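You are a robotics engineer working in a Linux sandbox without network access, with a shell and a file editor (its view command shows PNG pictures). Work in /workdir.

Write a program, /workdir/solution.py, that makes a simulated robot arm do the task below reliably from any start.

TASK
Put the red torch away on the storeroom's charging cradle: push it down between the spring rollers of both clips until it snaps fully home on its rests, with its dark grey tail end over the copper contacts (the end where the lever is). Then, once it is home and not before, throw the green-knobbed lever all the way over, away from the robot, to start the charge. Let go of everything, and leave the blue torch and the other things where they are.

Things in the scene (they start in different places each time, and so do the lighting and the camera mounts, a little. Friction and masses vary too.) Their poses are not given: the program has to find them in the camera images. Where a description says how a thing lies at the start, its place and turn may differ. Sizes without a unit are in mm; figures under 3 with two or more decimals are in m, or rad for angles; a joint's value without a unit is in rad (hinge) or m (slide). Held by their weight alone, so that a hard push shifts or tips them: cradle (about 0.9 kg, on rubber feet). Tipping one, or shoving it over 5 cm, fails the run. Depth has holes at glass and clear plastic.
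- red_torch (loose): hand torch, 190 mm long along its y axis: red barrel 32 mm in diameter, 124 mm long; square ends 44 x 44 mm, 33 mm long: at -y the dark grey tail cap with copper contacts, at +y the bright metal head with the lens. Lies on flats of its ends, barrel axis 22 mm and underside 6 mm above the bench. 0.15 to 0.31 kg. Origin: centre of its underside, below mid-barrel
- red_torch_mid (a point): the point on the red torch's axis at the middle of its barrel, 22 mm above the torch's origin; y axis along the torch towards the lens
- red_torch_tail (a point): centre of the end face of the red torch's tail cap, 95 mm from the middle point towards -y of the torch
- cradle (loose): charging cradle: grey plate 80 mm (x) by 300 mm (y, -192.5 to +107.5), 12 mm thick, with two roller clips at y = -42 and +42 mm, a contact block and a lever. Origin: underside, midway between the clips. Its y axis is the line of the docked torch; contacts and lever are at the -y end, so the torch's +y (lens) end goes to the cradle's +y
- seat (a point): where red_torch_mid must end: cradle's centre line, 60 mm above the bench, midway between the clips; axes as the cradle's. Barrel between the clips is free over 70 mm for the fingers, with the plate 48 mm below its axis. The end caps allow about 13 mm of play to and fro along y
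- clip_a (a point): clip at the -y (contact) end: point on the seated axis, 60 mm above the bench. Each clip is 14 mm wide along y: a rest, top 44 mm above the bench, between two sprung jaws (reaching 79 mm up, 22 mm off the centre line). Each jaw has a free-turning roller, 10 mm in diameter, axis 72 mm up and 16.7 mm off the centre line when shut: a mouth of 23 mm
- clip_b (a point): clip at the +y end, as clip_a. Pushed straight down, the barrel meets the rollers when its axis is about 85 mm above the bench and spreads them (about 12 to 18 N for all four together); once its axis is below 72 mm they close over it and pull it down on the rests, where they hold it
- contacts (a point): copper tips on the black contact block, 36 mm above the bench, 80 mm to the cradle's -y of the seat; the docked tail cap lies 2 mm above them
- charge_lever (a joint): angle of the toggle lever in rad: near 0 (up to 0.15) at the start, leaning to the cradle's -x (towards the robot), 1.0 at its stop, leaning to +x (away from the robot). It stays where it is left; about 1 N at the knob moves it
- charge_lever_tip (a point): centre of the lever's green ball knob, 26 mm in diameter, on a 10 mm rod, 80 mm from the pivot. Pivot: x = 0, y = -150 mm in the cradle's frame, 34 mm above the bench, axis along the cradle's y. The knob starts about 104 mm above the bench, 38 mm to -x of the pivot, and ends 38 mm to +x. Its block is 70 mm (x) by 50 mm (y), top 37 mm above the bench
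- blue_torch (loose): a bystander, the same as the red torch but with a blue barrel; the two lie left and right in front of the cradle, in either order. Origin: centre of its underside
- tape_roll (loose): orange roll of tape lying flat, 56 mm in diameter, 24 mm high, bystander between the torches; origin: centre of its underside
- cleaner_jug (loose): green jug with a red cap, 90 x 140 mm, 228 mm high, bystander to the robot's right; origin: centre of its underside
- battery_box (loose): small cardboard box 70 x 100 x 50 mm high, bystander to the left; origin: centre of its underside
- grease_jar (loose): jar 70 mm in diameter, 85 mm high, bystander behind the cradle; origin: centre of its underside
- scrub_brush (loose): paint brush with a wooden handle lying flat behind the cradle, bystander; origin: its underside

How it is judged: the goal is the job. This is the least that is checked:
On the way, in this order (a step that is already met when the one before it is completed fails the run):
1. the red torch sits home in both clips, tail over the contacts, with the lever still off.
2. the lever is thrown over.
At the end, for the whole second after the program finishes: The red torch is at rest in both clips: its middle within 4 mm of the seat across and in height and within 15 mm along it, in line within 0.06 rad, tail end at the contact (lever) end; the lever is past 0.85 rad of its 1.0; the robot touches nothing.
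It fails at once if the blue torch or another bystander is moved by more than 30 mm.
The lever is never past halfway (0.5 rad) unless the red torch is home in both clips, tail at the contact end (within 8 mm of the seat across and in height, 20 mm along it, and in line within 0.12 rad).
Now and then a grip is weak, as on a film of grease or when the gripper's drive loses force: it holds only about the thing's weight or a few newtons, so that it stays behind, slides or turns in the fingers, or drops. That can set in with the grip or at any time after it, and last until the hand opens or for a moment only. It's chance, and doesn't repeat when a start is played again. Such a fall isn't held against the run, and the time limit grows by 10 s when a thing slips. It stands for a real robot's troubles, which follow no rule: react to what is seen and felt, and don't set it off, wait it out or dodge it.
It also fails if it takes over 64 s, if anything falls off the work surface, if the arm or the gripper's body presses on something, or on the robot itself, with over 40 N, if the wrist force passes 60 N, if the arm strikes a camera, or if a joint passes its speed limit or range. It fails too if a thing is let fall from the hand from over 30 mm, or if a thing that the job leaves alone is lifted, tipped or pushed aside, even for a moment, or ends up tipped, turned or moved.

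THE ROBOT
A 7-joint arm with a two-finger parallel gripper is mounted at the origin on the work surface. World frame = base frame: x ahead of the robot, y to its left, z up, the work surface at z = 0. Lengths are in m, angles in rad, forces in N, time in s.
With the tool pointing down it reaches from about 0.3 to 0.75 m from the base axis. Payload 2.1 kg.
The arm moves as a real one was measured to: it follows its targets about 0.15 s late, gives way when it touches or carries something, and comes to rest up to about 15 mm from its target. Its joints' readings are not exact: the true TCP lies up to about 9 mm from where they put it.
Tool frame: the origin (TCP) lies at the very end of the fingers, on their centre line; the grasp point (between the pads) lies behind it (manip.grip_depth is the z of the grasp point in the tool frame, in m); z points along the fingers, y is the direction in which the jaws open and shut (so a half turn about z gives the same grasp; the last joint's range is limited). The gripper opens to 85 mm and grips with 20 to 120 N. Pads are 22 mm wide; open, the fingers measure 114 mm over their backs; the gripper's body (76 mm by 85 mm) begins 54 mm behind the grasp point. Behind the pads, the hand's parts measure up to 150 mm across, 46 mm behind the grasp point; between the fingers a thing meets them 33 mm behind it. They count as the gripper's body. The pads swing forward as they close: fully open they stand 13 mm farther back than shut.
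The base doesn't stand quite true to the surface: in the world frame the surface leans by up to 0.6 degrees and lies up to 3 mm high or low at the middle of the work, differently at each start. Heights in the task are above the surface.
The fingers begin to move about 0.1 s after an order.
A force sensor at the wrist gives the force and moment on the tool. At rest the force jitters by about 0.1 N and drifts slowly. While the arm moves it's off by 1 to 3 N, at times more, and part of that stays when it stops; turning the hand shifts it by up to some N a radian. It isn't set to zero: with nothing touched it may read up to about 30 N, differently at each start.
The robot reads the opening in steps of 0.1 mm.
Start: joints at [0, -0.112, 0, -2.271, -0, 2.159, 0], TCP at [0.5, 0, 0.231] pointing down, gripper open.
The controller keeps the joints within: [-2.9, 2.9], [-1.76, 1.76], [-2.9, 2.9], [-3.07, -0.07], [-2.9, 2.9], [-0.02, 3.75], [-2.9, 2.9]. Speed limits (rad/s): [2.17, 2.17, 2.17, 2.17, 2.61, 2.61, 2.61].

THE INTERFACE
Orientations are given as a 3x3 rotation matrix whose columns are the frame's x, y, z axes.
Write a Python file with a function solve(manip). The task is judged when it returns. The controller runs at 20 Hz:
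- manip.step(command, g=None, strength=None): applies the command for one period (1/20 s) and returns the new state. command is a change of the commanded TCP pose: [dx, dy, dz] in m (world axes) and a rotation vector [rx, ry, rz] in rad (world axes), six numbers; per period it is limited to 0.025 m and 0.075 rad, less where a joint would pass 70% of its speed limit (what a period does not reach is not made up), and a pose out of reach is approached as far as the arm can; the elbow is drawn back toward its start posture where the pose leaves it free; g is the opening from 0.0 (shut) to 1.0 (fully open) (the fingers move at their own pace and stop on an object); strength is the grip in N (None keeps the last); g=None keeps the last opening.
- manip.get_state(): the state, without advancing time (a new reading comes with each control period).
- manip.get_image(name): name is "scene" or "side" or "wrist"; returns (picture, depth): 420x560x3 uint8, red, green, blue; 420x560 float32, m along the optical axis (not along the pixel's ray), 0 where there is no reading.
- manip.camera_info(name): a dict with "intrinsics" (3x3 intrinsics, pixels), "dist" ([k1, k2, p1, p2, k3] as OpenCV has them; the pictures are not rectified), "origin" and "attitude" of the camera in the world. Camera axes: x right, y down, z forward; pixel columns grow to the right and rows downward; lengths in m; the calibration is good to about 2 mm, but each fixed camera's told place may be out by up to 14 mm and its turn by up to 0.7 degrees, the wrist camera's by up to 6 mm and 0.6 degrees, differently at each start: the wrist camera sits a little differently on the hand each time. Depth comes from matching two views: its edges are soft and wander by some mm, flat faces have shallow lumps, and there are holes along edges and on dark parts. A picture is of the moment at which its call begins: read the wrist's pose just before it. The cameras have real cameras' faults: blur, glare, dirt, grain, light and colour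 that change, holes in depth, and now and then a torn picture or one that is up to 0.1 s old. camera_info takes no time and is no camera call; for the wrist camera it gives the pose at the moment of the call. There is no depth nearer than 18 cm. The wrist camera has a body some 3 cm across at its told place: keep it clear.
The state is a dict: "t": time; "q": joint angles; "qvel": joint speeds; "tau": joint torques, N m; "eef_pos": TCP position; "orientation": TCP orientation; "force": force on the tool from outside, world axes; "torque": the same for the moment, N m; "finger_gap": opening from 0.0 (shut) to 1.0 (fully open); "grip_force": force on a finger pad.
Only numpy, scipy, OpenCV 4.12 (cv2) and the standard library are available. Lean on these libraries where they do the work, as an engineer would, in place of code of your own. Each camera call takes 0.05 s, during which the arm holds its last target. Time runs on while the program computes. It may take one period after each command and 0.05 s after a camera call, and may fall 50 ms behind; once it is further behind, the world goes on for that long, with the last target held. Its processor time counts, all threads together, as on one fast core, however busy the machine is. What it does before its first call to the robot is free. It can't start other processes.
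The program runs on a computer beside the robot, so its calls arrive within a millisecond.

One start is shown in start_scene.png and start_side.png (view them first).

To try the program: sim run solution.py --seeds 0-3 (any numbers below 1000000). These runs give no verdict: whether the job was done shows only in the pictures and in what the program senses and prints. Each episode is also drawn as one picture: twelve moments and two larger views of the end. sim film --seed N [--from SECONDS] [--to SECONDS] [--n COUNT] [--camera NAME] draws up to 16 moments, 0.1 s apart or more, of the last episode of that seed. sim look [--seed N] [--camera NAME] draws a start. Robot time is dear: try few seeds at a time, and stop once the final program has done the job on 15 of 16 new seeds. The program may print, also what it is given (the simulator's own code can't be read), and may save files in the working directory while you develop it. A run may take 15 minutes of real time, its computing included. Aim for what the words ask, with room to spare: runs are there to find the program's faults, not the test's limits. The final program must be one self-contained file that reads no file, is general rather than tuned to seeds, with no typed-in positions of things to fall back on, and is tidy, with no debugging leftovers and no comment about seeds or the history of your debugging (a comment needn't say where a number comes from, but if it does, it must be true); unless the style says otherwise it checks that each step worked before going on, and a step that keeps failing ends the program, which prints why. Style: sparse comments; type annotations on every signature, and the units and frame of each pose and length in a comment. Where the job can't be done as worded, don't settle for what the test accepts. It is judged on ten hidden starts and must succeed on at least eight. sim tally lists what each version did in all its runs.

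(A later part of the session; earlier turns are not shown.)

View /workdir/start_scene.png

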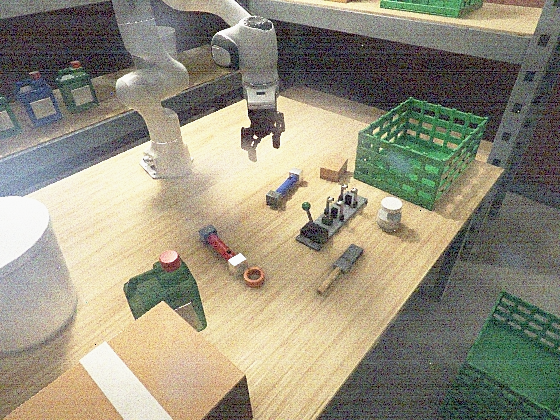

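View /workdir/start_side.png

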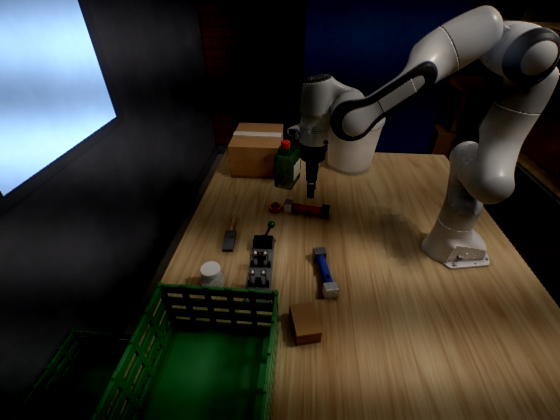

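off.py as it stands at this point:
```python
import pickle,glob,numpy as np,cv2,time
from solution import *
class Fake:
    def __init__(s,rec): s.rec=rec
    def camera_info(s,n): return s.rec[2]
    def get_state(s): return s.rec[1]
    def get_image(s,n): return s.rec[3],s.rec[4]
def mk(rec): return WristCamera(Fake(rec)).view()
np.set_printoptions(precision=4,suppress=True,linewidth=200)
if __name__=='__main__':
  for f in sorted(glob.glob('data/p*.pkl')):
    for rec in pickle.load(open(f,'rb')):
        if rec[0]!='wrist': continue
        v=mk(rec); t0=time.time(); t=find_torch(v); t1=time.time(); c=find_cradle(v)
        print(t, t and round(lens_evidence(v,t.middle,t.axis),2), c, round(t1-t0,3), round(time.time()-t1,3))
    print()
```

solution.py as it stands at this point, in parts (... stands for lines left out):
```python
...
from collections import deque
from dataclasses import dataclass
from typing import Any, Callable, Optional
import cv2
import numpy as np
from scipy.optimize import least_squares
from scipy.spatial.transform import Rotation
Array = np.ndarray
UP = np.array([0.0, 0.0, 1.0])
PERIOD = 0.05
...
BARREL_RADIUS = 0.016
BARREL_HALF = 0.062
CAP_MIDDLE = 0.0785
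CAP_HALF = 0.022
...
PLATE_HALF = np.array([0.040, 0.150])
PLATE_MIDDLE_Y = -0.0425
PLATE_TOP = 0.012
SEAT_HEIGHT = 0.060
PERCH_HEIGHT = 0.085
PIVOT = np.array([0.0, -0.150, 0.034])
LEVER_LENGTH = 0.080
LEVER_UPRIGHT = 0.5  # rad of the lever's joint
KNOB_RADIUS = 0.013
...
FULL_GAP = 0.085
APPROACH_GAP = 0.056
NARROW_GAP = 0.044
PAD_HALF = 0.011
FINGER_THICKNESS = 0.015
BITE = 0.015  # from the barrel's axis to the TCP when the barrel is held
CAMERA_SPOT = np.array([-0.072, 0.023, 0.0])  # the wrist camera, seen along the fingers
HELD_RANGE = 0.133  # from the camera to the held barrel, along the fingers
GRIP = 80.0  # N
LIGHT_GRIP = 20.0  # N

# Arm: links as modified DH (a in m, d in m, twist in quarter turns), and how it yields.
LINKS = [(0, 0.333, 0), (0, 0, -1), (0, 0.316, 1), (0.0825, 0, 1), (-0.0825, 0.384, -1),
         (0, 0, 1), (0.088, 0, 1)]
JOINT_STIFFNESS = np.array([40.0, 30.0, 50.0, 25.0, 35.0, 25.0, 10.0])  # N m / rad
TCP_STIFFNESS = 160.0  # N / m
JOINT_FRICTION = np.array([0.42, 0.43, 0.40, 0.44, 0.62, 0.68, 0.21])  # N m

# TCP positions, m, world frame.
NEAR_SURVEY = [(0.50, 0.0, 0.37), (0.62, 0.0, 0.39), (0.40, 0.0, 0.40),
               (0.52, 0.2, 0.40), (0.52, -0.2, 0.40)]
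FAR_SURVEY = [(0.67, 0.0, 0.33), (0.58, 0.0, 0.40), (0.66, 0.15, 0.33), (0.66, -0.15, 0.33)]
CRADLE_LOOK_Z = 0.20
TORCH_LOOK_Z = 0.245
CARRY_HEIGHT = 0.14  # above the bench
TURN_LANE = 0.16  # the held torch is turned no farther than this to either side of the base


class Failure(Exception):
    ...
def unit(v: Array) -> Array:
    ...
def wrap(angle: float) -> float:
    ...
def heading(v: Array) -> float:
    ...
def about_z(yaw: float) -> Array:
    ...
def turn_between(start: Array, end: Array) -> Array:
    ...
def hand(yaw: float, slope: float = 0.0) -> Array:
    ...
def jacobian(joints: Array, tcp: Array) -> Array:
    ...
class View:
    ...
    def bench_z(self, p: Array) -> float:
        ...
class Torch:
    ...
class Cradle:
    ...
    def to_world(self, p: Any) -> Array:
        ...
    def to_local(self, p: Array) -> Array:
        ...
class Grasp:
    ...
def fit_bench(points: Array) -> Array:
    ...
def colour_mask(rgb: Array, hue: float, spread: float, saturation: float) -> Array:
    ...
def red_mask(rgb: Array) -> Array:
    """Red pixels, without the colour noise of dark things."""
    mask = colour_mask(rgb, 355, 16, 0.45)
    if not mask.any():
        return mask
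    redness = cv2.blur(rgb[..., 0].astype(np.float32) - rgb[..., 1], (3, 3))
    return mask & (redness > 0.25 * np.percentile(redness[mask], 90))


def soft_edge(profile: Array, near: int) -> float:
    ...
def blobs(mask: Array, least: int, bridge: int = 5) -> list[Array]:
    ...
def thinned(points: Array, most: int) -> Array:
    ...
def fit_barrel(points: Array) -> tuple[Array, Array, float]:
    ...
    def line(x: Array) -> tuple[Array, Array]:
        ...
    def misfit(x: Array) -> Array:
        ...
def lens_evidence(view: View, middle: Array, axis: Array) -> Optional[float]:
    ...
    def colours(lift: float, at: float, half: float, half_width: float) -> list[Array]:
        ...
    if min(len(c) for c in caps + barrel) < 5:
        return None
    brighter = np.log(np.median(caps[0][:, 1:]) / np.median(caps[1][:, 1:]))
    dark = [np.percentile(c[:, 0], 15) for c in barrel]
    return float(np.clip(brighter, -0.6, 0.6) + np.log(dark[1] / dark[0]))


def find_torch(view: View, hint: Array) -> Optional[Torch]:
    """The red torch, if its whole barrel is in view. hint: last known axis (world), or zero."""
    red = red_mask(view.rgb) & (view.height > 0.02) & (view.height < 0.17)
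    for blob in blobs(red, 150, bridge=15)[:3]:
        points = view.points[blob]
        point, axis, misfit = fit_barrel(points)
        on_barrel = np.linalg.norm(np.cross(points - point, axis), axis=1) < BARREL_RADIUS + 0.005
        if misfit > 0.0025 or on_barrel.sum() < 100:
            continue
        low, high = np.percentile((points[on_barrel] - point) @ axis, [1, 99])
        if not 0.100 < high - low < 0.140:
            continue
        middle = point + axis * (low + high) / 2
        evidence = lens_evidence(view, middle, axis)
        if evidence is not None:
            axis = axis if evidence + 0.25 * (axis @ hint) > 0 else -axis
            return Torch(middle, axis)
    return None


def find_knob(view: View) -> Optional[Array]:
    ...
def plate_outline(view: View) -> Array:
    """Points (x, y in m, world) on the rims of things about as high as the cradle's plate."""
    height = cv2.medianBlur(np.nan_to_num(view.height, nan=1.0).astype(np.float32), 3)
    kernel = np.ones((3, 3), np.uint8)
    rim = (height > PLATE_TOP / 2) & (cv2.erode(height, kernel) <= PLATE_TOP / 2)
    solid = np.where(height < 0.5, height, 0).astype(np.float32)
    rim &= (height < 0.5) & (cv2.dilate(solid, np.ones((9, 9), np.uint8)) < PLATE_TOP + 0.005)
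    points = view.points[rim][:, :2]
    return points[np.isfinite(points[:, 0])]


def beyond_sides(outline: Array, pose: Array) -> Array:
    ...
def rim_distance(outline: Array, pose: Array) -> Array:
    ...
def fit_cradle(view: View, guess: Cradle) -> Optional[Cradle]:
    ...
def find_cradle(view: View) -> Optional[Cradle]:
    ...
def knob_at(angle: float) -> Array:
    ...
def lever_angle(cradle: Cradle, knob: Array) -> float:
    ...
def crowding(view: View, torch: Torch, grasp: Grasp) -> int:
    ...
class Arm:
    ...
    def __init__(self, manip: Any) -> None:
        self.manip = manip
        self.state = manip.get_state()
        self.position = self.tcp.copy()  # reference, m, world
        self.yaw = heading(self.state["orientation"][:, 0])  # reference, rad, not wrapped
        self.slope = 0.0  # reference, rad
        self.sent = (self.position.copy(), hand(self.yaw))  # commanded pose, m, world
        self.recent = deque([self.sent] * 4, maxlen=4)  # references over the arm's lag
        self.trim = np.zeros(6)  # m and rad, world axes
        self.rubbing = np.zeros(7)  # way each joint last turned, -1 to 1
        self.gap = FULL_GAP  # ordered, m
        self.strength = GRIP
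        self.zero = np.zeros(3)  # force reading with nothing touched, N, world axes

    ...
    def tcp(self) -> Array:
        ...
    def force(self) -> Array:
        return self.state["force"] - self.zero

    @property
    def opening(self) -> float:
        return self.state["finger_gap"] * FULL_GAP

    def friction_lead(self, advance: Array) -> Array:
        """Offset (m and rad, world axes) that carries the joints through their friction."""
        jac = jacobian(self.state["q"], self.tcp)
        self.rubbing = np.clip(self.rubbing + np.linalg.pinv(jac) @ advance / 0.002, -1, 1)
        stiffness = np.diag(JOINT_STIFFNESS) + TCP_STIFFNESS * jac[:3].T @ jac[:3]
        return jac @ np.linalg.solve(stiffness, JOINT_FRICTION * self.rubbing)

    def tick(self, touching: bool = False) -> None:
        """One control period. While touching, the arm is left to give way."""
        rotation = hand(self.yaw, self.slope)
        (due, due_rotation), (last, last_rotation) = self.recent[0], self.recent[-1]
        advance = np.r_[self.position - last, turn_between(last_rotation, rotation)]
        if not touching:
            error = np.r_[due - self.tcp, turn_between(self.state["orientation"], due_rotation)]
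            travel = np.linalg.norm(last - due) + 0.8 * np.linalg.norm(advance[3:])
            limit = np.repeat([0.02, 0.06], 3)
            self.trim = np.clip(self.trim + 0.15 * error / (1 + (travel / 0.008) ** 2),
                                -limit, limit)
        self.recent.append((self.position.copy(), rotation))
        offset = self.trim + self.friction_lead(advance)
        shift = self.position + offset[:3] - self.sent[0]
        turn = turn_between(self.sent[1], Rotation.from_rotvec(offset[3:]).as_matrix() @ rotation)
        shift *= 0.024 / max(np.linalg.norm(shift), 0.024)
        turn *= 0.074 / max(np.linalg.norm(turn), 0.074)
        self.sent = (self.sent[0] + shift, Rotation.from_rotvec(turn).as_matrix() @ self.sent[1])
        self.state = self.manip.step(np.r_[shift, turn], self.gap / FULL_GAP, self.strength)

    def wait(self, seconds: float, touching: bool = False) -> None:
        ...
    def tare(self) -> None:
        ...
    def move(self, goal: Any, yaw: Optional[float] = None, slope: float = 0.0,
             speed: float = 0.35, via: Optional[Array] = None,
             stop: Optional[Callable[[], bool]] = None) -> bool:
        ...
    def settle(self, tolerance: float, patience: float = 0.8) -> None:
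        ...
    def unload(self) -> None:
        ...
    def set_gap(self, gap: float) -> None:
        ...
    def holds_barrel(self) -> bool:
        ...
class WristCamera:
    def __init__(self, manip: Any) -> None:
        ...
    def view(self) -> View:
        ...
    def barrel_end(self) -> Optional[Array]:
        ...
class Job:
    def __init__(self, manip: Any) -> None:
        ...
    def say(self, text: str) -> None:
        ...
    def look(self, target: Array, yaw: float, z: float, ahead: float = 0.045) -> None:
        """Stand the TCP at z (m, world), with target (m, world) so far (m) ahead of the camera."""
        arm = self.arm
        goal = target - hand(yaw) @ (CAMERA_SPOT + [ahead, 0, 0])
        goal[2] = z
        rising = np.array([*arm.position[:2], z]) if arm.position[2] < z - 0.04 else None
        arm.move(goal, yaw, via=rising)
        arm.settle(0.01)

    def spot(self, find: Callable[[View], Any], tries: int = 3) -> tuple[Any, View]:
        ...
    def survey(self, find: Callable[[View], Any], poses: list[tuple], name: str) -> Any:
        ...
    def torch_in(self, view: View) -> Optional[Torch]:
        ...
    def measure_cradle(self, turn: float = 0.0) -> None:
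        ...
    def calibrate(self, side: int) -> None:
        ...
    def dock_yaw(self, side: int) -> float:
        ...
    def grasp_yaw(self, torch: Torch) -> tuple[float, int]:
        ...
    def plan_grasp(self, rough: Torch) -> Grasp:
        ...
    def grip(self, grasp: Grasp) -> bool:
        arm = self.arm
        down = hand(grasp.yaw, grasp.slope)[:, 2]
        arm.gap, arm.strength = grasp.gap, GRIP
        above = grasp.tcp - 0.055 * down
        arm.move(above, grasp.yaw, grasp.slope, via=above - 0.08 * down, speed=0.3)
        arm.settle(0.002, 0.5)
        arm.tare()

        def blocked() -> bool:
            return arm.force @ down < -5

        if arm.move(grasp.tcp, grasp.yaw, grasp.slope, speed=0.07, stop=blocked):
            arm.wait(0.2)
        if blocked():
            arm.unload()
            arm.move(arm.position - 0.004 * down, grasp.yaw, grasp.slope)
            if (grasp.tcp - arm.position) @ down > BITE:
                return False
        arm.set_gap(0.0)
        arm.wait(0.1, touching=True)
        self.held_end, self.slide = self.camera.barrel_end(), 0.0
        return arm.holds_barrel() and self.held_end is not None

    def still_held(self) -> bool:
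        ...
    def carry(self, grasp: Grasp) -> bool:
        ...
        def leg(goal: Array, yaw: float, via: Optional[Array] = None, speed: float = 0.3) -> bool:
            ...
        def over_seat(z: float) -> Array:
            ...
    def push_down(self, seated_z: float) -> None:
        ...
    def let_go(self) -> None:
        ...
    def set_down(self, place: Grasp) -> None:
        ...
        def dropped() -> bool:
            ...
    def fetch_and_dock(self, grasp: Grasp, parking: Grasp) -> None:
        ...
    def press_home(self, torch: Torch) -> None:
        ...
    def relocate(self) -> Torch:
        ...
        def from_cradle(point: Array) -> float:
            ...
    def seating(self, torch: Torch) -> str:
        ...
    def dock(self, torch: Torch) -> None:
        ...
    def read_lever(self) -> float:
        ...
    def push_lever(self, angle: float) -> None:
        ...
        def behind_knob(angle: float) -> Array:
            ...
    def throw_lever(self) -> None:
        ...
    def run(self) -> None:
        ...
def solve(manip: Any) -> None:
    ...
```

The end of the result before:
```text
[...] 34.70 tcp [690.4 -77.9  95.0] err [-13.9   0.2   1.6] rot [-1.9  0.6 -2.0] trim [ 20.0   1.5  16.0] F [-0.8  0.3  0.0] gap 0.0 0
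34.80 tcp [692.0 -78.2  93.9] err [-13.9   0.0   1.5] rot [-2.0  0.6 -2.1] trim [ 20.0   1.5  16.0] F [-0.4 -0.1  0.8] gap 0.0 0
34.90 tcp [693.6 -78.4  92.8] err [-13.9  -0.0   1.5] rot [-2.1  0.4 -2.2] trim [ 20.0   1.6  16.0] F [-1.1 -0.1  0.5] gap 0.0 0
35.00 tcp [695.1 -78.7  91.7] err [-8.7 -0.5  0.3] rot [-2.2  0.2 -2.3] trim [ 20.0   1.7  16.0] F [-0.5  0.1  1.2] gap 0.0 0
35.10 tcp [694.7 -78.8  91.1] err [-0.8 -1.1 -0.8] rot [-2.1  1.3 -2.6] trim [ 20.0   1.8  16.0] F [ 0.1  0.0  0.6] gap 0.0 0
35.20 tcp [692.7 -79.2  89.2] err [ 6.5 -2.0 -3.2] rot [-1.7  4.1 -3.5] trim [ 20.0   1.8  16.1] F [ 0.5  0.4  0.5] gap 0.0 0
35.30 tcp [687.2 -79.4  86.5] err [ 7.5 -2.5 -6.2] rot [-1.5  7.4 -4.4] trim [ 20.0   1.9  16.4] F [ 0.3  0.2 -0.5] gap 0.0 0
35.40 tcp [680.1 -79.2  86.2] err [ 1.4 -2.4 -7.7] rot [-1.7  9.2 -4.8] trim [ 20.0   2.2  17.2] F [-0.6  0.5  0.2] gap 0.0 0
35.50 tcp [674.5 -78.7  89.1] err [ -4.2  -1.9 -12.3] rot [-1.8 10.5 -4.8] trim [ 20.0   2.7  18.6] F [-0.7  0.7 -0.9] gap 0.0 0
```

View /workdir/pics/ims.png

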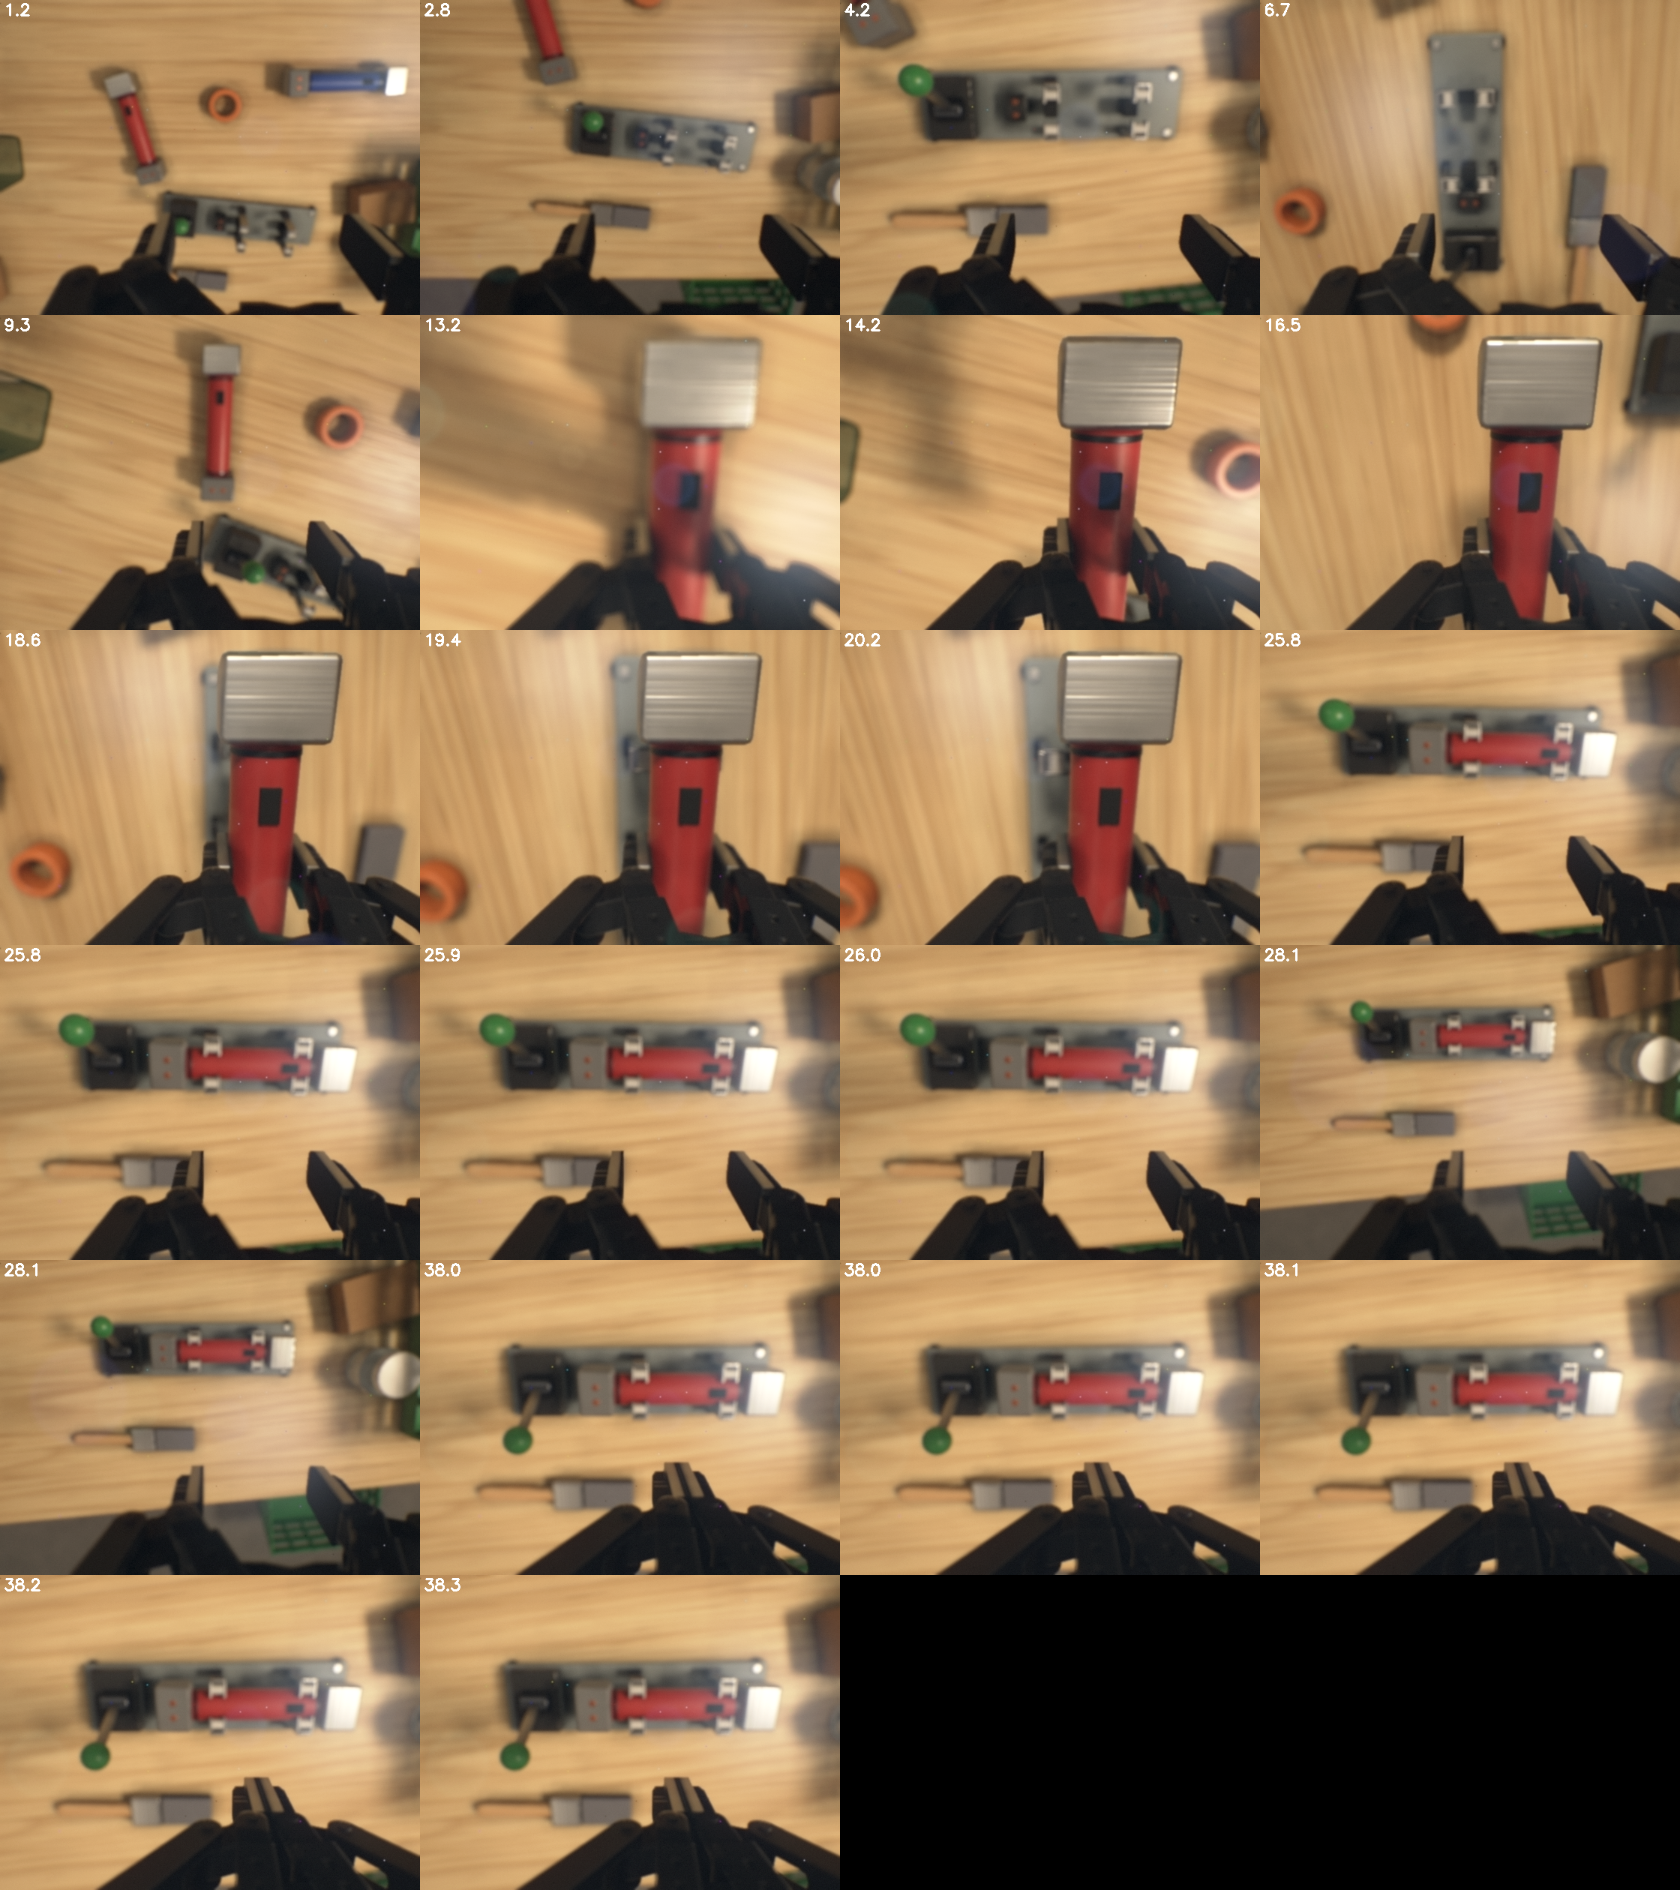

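```bash
cd /workdir; python3 - <<'E'
s=open('solution.py').read()
s=s.replace("colour_mask(rgb, 355, 16, 0.45)","colour_mask(rgb, 355, 16, 0.3)")
s=s.replace('''def find_torch(''','''def centre_between_caps(view: View, middle: Array, axis: Array) -> Optional[Array]:
    """The torch's middle (m, world), slid along its axis to agree with its raised end caps."""
    across = unit(np.cross(UP, axis))
    s, x, z = ((view.points[view.height > 0.02] - middle) @ np.c_[axis, across, np.cross(axis, across)]).T
    top = (np.abs(x) < 0.008) & (z > CAP_HALF - 0.003) & (z < CAP_HALF + 0.012)
    shifts = []
    for end in (1, -1):
        cap = s[top & (np.abs(s - end * CAP_MIDDLE) < 0.032)]
        if len(cap) > 30:
            low, high = np.percentile(cap, [3, 97])
            if 0.022 < high - low < 0.036:
                shifts.append((low + high) / 2 - end * CAP_MIDDLE)
    return middle + axis * np.mean(shifts) if shifts else None


def find_torch(''')
s=s.replace('''        if not 0.100 < high - low < 0.140:
            continue
        middle = point + axis * (low + high) / 2
''','''        if not 0.085 < high - low < 0.140:
            continue
        middle = point + axis * (low + high) / 2
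        centred = centre_between_caps(view, middle, axis)
        if centred is not None:
            middle = centred
        elif high - low < 0.105:
            continue
''').replace("if its whole barrel is in view","if it is in view")
a=s.index("    def friction_lead"); b=s.index("    def tick")
s=s[:a]+'''    def friction_lead(self, to_go: Array) -> Array:
        """Offset that carries the joints through their friction; both m and rad, world axes."""
        jac = jacobian(self.state["q"], self.tcp)
        turning = np.clip(np.linalg.pinv(jac) @ to_go / 0.003, -1, 1)
        stiffness = np.diag(JOINT_STIFFNESS) + TCP_STIFFNESS * jac[:3].T @ jac[:3]
        return jac @ np.linalg.solve(stiffness, JOINT_FRICTION * turning)

    def offset_to(self, position: Array, rotation: Array) -> Array:
        return np.r_[position - self.tcp, turn_between(self.state["orientation"], rotation)]

'''+s[b:]
a=s.index("        (due, due_rotation), (last"); b=s.index("        shift = self.position + offset")
s=s[:a]+'''        if not touching:
            due, due_rotation = self.recent[0]
            travel = (np.linalg.norm(self.position - due)
                      + 0.25 * np.linalg.norm(turn_between(due_rotation, rotation)))
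            self.trim += 0.1 * self.offset_to(due, due_rotation) / (1 + (travel / 0.006) ** 2)
            self.trim = np.clip(self.trim, -TRIM_LIMIT, TRIM_LIMIT)
        self.recent.append((self.position.copy(), rotation))
        offset = self.trim + self.friction_lead(self.offset_to(self.position, rotation))
'''+s[b:]
s=s.replace("        self.rubbing = np.zeros(7)  # way each joint last turned, -1 to 1\n","")
s=s.replace("0.21])  # N m\n","0.21])  # N m\nTRIM_LIMIT = np.repeat([0.04, 0.1], 3)  # m and rad\n")
s=s.replace('''        goal[2] = z
''','''        goal[2] = z
        goal[:2] *= min(1.0, np.interp(z, *REACH) / np.linalg.norm(goal[:2]))
''').replace("CRADLE_LOOK_Z = ","REACH = ([0.2, 0.3, 0.4], [0.77, 0.73, 0.68])  # z, and the farthest from the base axis there\nCRADLE_LOOK_Z = ")
open('solution.py','w').write(s)
E
cat > v3.py <<'E'
from off import *
import sys
for f in sys.argv[1:]:
    log,ims=pickle.load(open(f,'rb')); c=None
    for rec in ims:
        if .3<rec[1]['finger_gap']<.4: continue
        v=mk(rec); c=(fit_cradle(v,c) if c else find_cradle(v)) or c; t=find_torch(v,np.zeros(3))
        if t: print(round(rec[1]['t'],1),t.middle*1e3,t.axis,'ev %.2f'%lens_evidence(v,t.middle,t.axis),centre_between_caps(v,t.middle,t.axis) is not None,c and c.to_local(t.middle)*1e3)
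    print()
E
python3 v3.py data/r*.pkl
```

```text
1.2 [ 541.3494 -123.7381   28.9177] [0.9845 0.1742 0.0184] ev 0.89 True [-133.9421 -276.3983   23.714 ]
8.8 [ 540.4726 -121.0216   26.4624] [0.9827 0.1841 0.0181] ev 1.40 True [-138.921  -277.7133   19.2818]
24.9 [689.7832 141.0472  66.5556] [ 0.0508  0.9985 -0.0183] ev 1.67 True [-1.6349 -4.8158 59.9542]
24.9 [689.8348 141.2841  66.619 ] [ 0.0523  0.9985 -0.0179] ev 1.67 True [-1.4956 -4.6857 60.0453]
24.9 [689.9389 141.341   66.5333] [ 0.0538  0.9984 -0.0188] ev 1.65 True [-1.3167 -4.7568 59.9014]
32.8 [690.1193 141.2447  66.2792] [ 0.0507  0.9986 -0.0179] ev 1.62 True [-1.5161 -4.1218 60.002 ]
32.9 [690.2536 140.9705  66.3142] [ 0.0492  0.9986 -0.0214] ev 1.59 True [-1.3795 -4.1232 60.0083]
32.9 [690.186  141.1434  66.3862] [ 0.051   0.9985 -0.018 ] ev 1.60 True [-1.4768 -4.219  60.099 ]

1.2 [ 552.0612 -181.0908   28.7015] [-0.9637 -0.267   0.0045] ev 1.23 True [ -10.7443 -291.1698   27.5064]
9.4 [ 549.2216 -179.4183   25.385 ] [-0.965  -0.2622  0.0069] ev 1.44 True [  -9.9584 -291.4398   27.5704]
25.2 [593.6349 102.727   61.8935] [ 0.101   0.9947 -0.0175] ev 1.80 True [-0.9286 -7.0837 60.2974]
25.2 [593.6176 102.5714  61.8779] [ 0.1001  0.9948 -0.0166] ev 1.78 True [-0.949  -7.0987 60.2732]
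25.3 [593.6704 102.794   61.8131] [ 0.1015  0.9948 -0.0124] ev 1.74 True [-0.8257 -6.6104 60.2208]
32.7 [593.4408 102.7365  61.8127] [ 0.0998  0.9948 -0.0187] ev 1.72 True [-1.0734 -6.7643 60.1886]
32.8 [593.534  102.5258  61.8121] [ 0.0998  0.9948 -0.0181] ev 1.74 True [-0.7446 -6.9695 60.2082]
32.8 [593.527  102.4767  61.9103] [ 0.1002  0.9948 -0.0179] ev 1.77 True [-0.8276 -7.288  60.27  ]

1.2 [509.0094 114.7593  21.5085] [-0.9553  0.2957 -0.0043] ev 1.36 True None
8.6 [511.3436 119.0331  23.2801] [-0.9552  0.2958 -0.0081] ev 1.54 True [-187.573    -7.5481   20.7321]
22.6 [688.7968 152.0055  62.0731] [-0.1449  0.9894 -0.0108] ev 1.76 True [-0.8122  0.4942 60.1907]
22.6 [688.7201 152.2257  62.1254] [-0.1463  0.9892 -0.0082] ev 1.76 True [-0.8149  0.7394 60.2484]
22.7 [688.8718 152.1797  62.023 ] [-0.1422  0.9898 -0.0067] ev 1.74 True [-0.6216 -0.8109 60.1623]
30.8 [688.5962 152.2712  62.3094] [-0.1464  0.9892 -0.0086] ev 1.72 True [-0.7042  0.3689 60.2058]
31.0 [688.613  152.1745  62.3124] [-0.1441  0.9895 -0.0101] ev 1.73 True [-0.6005 -0.2943 60.2091]
31.0 [688.5641 152.0712  62.3416] [-0.1475  0.989  -0.0109] ev 1.72 True [-0.7278  0.2937 60.223 ]

1.2 [ 519.8839 -151.5566   23.4764] [-0.9682 -0.2502  0.0011] ev 1.06 True [-160.8666 -245.9873   21.5719]
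9.3 [ 518.128  -147.8568   22.4757] [-0.9658 -0.2592  0.0043] ev 1.19 True [-159.7187 -235.6085   19.6796]
25.8 [705.5757  70.5721  62.3971] [ 0.1145  0.9934 -0.0084] ev 1.22 True [-0.9364 -3.5373 60.166 ]
25.8 [705.6679  70.5553  62.536 ] [ 0.1166  0.9931 -0.0093] ev 1.19 True [-0.8166 -3.9663 60.2942]
25.9 [705.7085  70.4886  62.5379] [ 0.1121  0.9937 -0.0086] ev 1.20 True [-0.7938 -4.3523 60.2914]
26.0 [705.6878  70.53    62.566 ] [ 0.1142  0.9934 -0.0071] ev 1.20 True [-0.8777 -2.6508 60.3028]
28.1 [704.9954  69.1098  62.3985] [ 0.1193  0.9928 -0.0077] ev 1.18 True [-0.9985 -3.7389 60.2338]
28.1 [705.316   69.0355  62.5387] [ 0.117   0.9931 -0.0058] ev 1.20 True [-0.4941 -3.5308 60.3975]
38.0 [705.7255  70.7762  62.9017] [ 0.1071  0.9942 -0.0067] ev 1.14 True [-0.8236 -3.6808 60.2791]
38.0 [705.7152  70.6274  62.9026] [ 0.1142  0.9934 -0.0065] ev 1.10 True [-0.8947 -3.6052 60.276 ]
38.1 [705.7361  70.755   62.9539] [ 0.1194  0.9928 -0.0052] ev 1.13 True [-0.8487 -4.0543 60.3761]
38.2 [705.6916  70.598   62.9441] [ 0.1111  0.9938 -0.0078] ev 1.16 True [-0.7119 -4.7909 60.3618]
38.3 [705.7632  70.8436  62.9936] [ 0.1177  0.993  -0.005 ] ev 1.19 True [-0.8363 -3.5918 60.3969]
```

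```bash
cd /workdir; python3 - <<'E'
s=open('solution.py').read()
s=s.replace('''    points = view.points[rim][:, :2]
    return points[np.isfinite(points[:, 0])]
''','''    rim &= np.isfinite(view.height)
    eye_height = view.origin[2] - view.bench_z(view.origin)
    to_top_face = (eye_height - PLATE_TOP) / (eye_height - view.height[rim])
    return (view.origin + (view.points[rim] - view.origin) * to_top_face[:, None])[:, :2]
''')
s=s.replace('''        self.held_end, self.slide = self.camera.barrel_end(), 0.0
''','''        grasp.shift += (arm.tcp - grasp.tcp) @ hand(grasp.yaw, grasp.slope)[:, 0]
        self.held_end, self.slide = self.camera.barrel_end(), 0.0
''')
open('solution.py','w').write(s)
E
python3 v3.py data/r*.pkl | awk 'NR%3==0'; mv data/r*.pkl old/; cat solution.py wrap_tail.py > dev.py; sim run dev.py --seeds 6-9
```

```text
24.9 [689.7832 141.0472  66.5556] [ 0.0508  0.9985 -0.0183] ev 1.67 True [-1.4714 -4.002  59.9417]
32.8 [690.1193 141.2447  66.2792] [ 0.0507  0.9986 -0.0179] ev 1.62 True [-1.3943 -6.121  60.0452]

25.2 [593.6349 102.727   61.8935] [ 0.101   0.9947 -0.0175] ev 1.80 True [-0.7771 -6.3993 60.285 ]
32.7 [593.4408 102.7365  61.8127] [ 0.0998  0.9948 -0.0187] ev 1.72 True [-0.939  -7.9772 60.2138]

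22.6 [688.7968 152.0055  62.0731] [-0.1449  0.9894 -0.0108] ev 1.76 True [-0.7429  0.2817 60.1937]
30.8 [688.5962 152.2712  62.3094] [-0.1464  0.9892 -0.0086] ev 1.72 True [-0.6048  0.4747 60.2054]

25.8 [705.5757  70.5721  62.3971] [ 0.1145  0.9934 -0.0084] ev 1.22 True [-0.789  -4.3239 60.1736]
26.0 [705.6878  70.53    62.566 ] [ 0.1142  0.9934 -0.0071] ev 1.20 True [-0.729  -4.0953 60.3155]
38.0 [705.7255  70.7762  62.9017] [ 0.1071  0.9942 -0.0067] ev 1.14 True [-0.5195 -3.861  60.2837]
38.2 [705.6916  70.598   62.9441] [ 0.1111  0.9938 -0.0078] ev 1.16 True [-0.4066 -3.7085 60.3573]
seed 6: ran (33.59 s, 0.14 s of it while the program computed)
  peaks (forces smoothed over 0.04 s; joint_speed as a share of its limit): {'wrist_N': 18.97, 'joint_speed': 0.53}
  printed:
      7.1 s  cradle found; wrist camera out by [-1.6  0.1] mm
      7.1 s  DBG seat [-194.156 -266.554   24.942    0.384    0.923   -0.021]
     14.2 s  DBG held 0.7 [ 19.1 -26.2 137.6]
     14.7 s  DBG held 0.7 [ 19.2 -26.2 138.4]
     17.1 s  DBG held 0.7 [ 19.  -25.8 136.7]
     17.9 s  DBG held 0.7 [ 19.  -26.  136.8]
     18.7 s  DBG held 0.7 [ 19.1 -26.1 137.5]
     20.6 s  pushed down with up to 23 N DBG 0.0037485661696466596
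     24.1 s  DBG seat [-0.517  2.482 60.006  0.008  1.    -0.015]
     24.1 s  the torch is home
     29.4 s  DBG lever 1.036920526217487
     32.1 s  the lever is at 0.99 rad
     32.1 s  DBG seat [-0.746 -0.221 60.013  0.003  1.    -0.017]
     32.1 s  done: the torch is home and the lever thrown
    data/r1799219981370.pkl
seed 7: ran (35.86 s, 0.51 s of it while the program computed)
  peaks (forces smoothed over 0.04 s; joint_speed as a share of its limit): {'wrist_N': 32.94, 'joint_speed': 0.63}
  printed:
      8.2 s  cradle found; wrist camera out by [-2.3 -1.5] mm
      8.2 s  DBG seat [  16.125 -268.154   22.325   -0.936   -0.352   -0.012]
     15.8 s  DBG held 0.0 [ 16.5 -22.2 134.1]
     18.0 s  DBG held -1.0 [ 15.5 -22.4 134.3]
     19.5 s  DBG held -1.4 [ 15.  -22.2 133.6]
     20.2 s  DBG held -1.4 [ 15.3 -22.4 135.9]
     21.1 s  DBG held -1.4 [ 15.3 -22.4 136.2]
     22.9 s  pushed down with up to 55 N DBG 0.0022704982340780167
     26.6 s  DBG seat [-0.814 -9.661 60.536  0.01   1.    -0.001]
     26.6 s  the torch is home
     31.7 s  DBG lever 0.9864514713942913
     34.0 s  the lever is at 0.98 rad
     34.0 s  DBG seat [-0.781 -9.648 60.709  0.008  1.     0.001]
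     34.0 s  done: the torch is home and the lever thrown
    data/r1799219986845.pkl
seed 8: ran (38.6 s, 0.4 s of it while the program computed)
  peaks (forces smoothed over 0.04 s; joint_speed as a share of its limit): {'wrist_N': 15.78, 'joint_speed': 0.6}
  printed:
     10.3 s  cradle found; wrist camera out by [-2.4 -1.7] mm
     10.3 s  DBG seat [-212.216  259.534   20.133   -0.988    0.157   -0.001]
     18.9 s  DBG held -0.3 [ 10.8 -22.1 136.2]
     20.6 s  DBG held -0.3 [ 11.  -22.8 139.7]
     22.6 s  DBG held -0.3 [ 10.7 -21.6 134.9]
     23.3 s  DBG held -0.3 [ 10.4 -21.3 131.8]
     23.9 s  DBG held -0.3 [ 10.6 -21.4 134.5]
     25.8 s  pushed down with up to 36 N DBG 0.002022175570920673
     29.3 s  DBG seat [-0.733 -1.375 59.858  0.007  1.    -0.011]
     29.3 s  the torch is home
     34.7 s  DBG lever 1.0341419355308161
     37.1 s  the lever is at 0.99 rad
     37.1 s  DBG seat [-0.512 -4.236 59.96   0.008  1.    -0.008]
     37.1 s  done: the torch is home and the lever thrown
    data/r1799220004895.pkl
seed 9: ran (34.35 s, 0.2 s of it while the program computed)
  peaks (forces smoothed over 0.04 s; joint_speed as a share of its limit): {'wrist_N': 20.85, 'joint_speed': 0.53}
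  printed:
      6.7 s  cradle found; wrist camera out by [0.7 2.5] mm
      6.7 s  DBG seat [-99.659 147.951  19.236  -0.905  -0.425   0.019]
     15.4 s  DBG held -1.0 [ 14.  -26.5 133.8]
     17.7 s  DBG held 4.5 [ 20.1 -26.6 136.8]
     18.9 s  DBG held 4.5 [ 19.7 -26.6 134.2]
     19.6 s  DBG held 0.3 [ 15.5 -26.5 134.6]
     20.2 s  DBG held -0.0 [ 15.  -26.6 133.5]
     22.1 s  pushed down with up to 56 N DBG 0.0002764419119482553
     25.6 s  DBG seat [ 0.269 -2.539 60.115  0.004  1.    -0.012]
     25.6 s  the torch is home
     30.5 s  DBG lever 1.0140015580766362
     32.8 s  the lever is at 1.01 rad
     32.8 s  DBG seat [ 0.313 -4.435 60.232  0.01   1.    -0.013]
     32.8 s  done: the torch is home and the lever thrown
    data/r1799219989343.pkl
seed 6 drawn, picture: /workdir/pics/film_19_6.png
seed 7 drawn, picture: /workdir/pics/film_19_7.png
seed 8 drawn, picture: /workdir/pics/film_19_8.png
seed 9 drawn, picture: /workdir/pics/film_19_9.png
4 run
```

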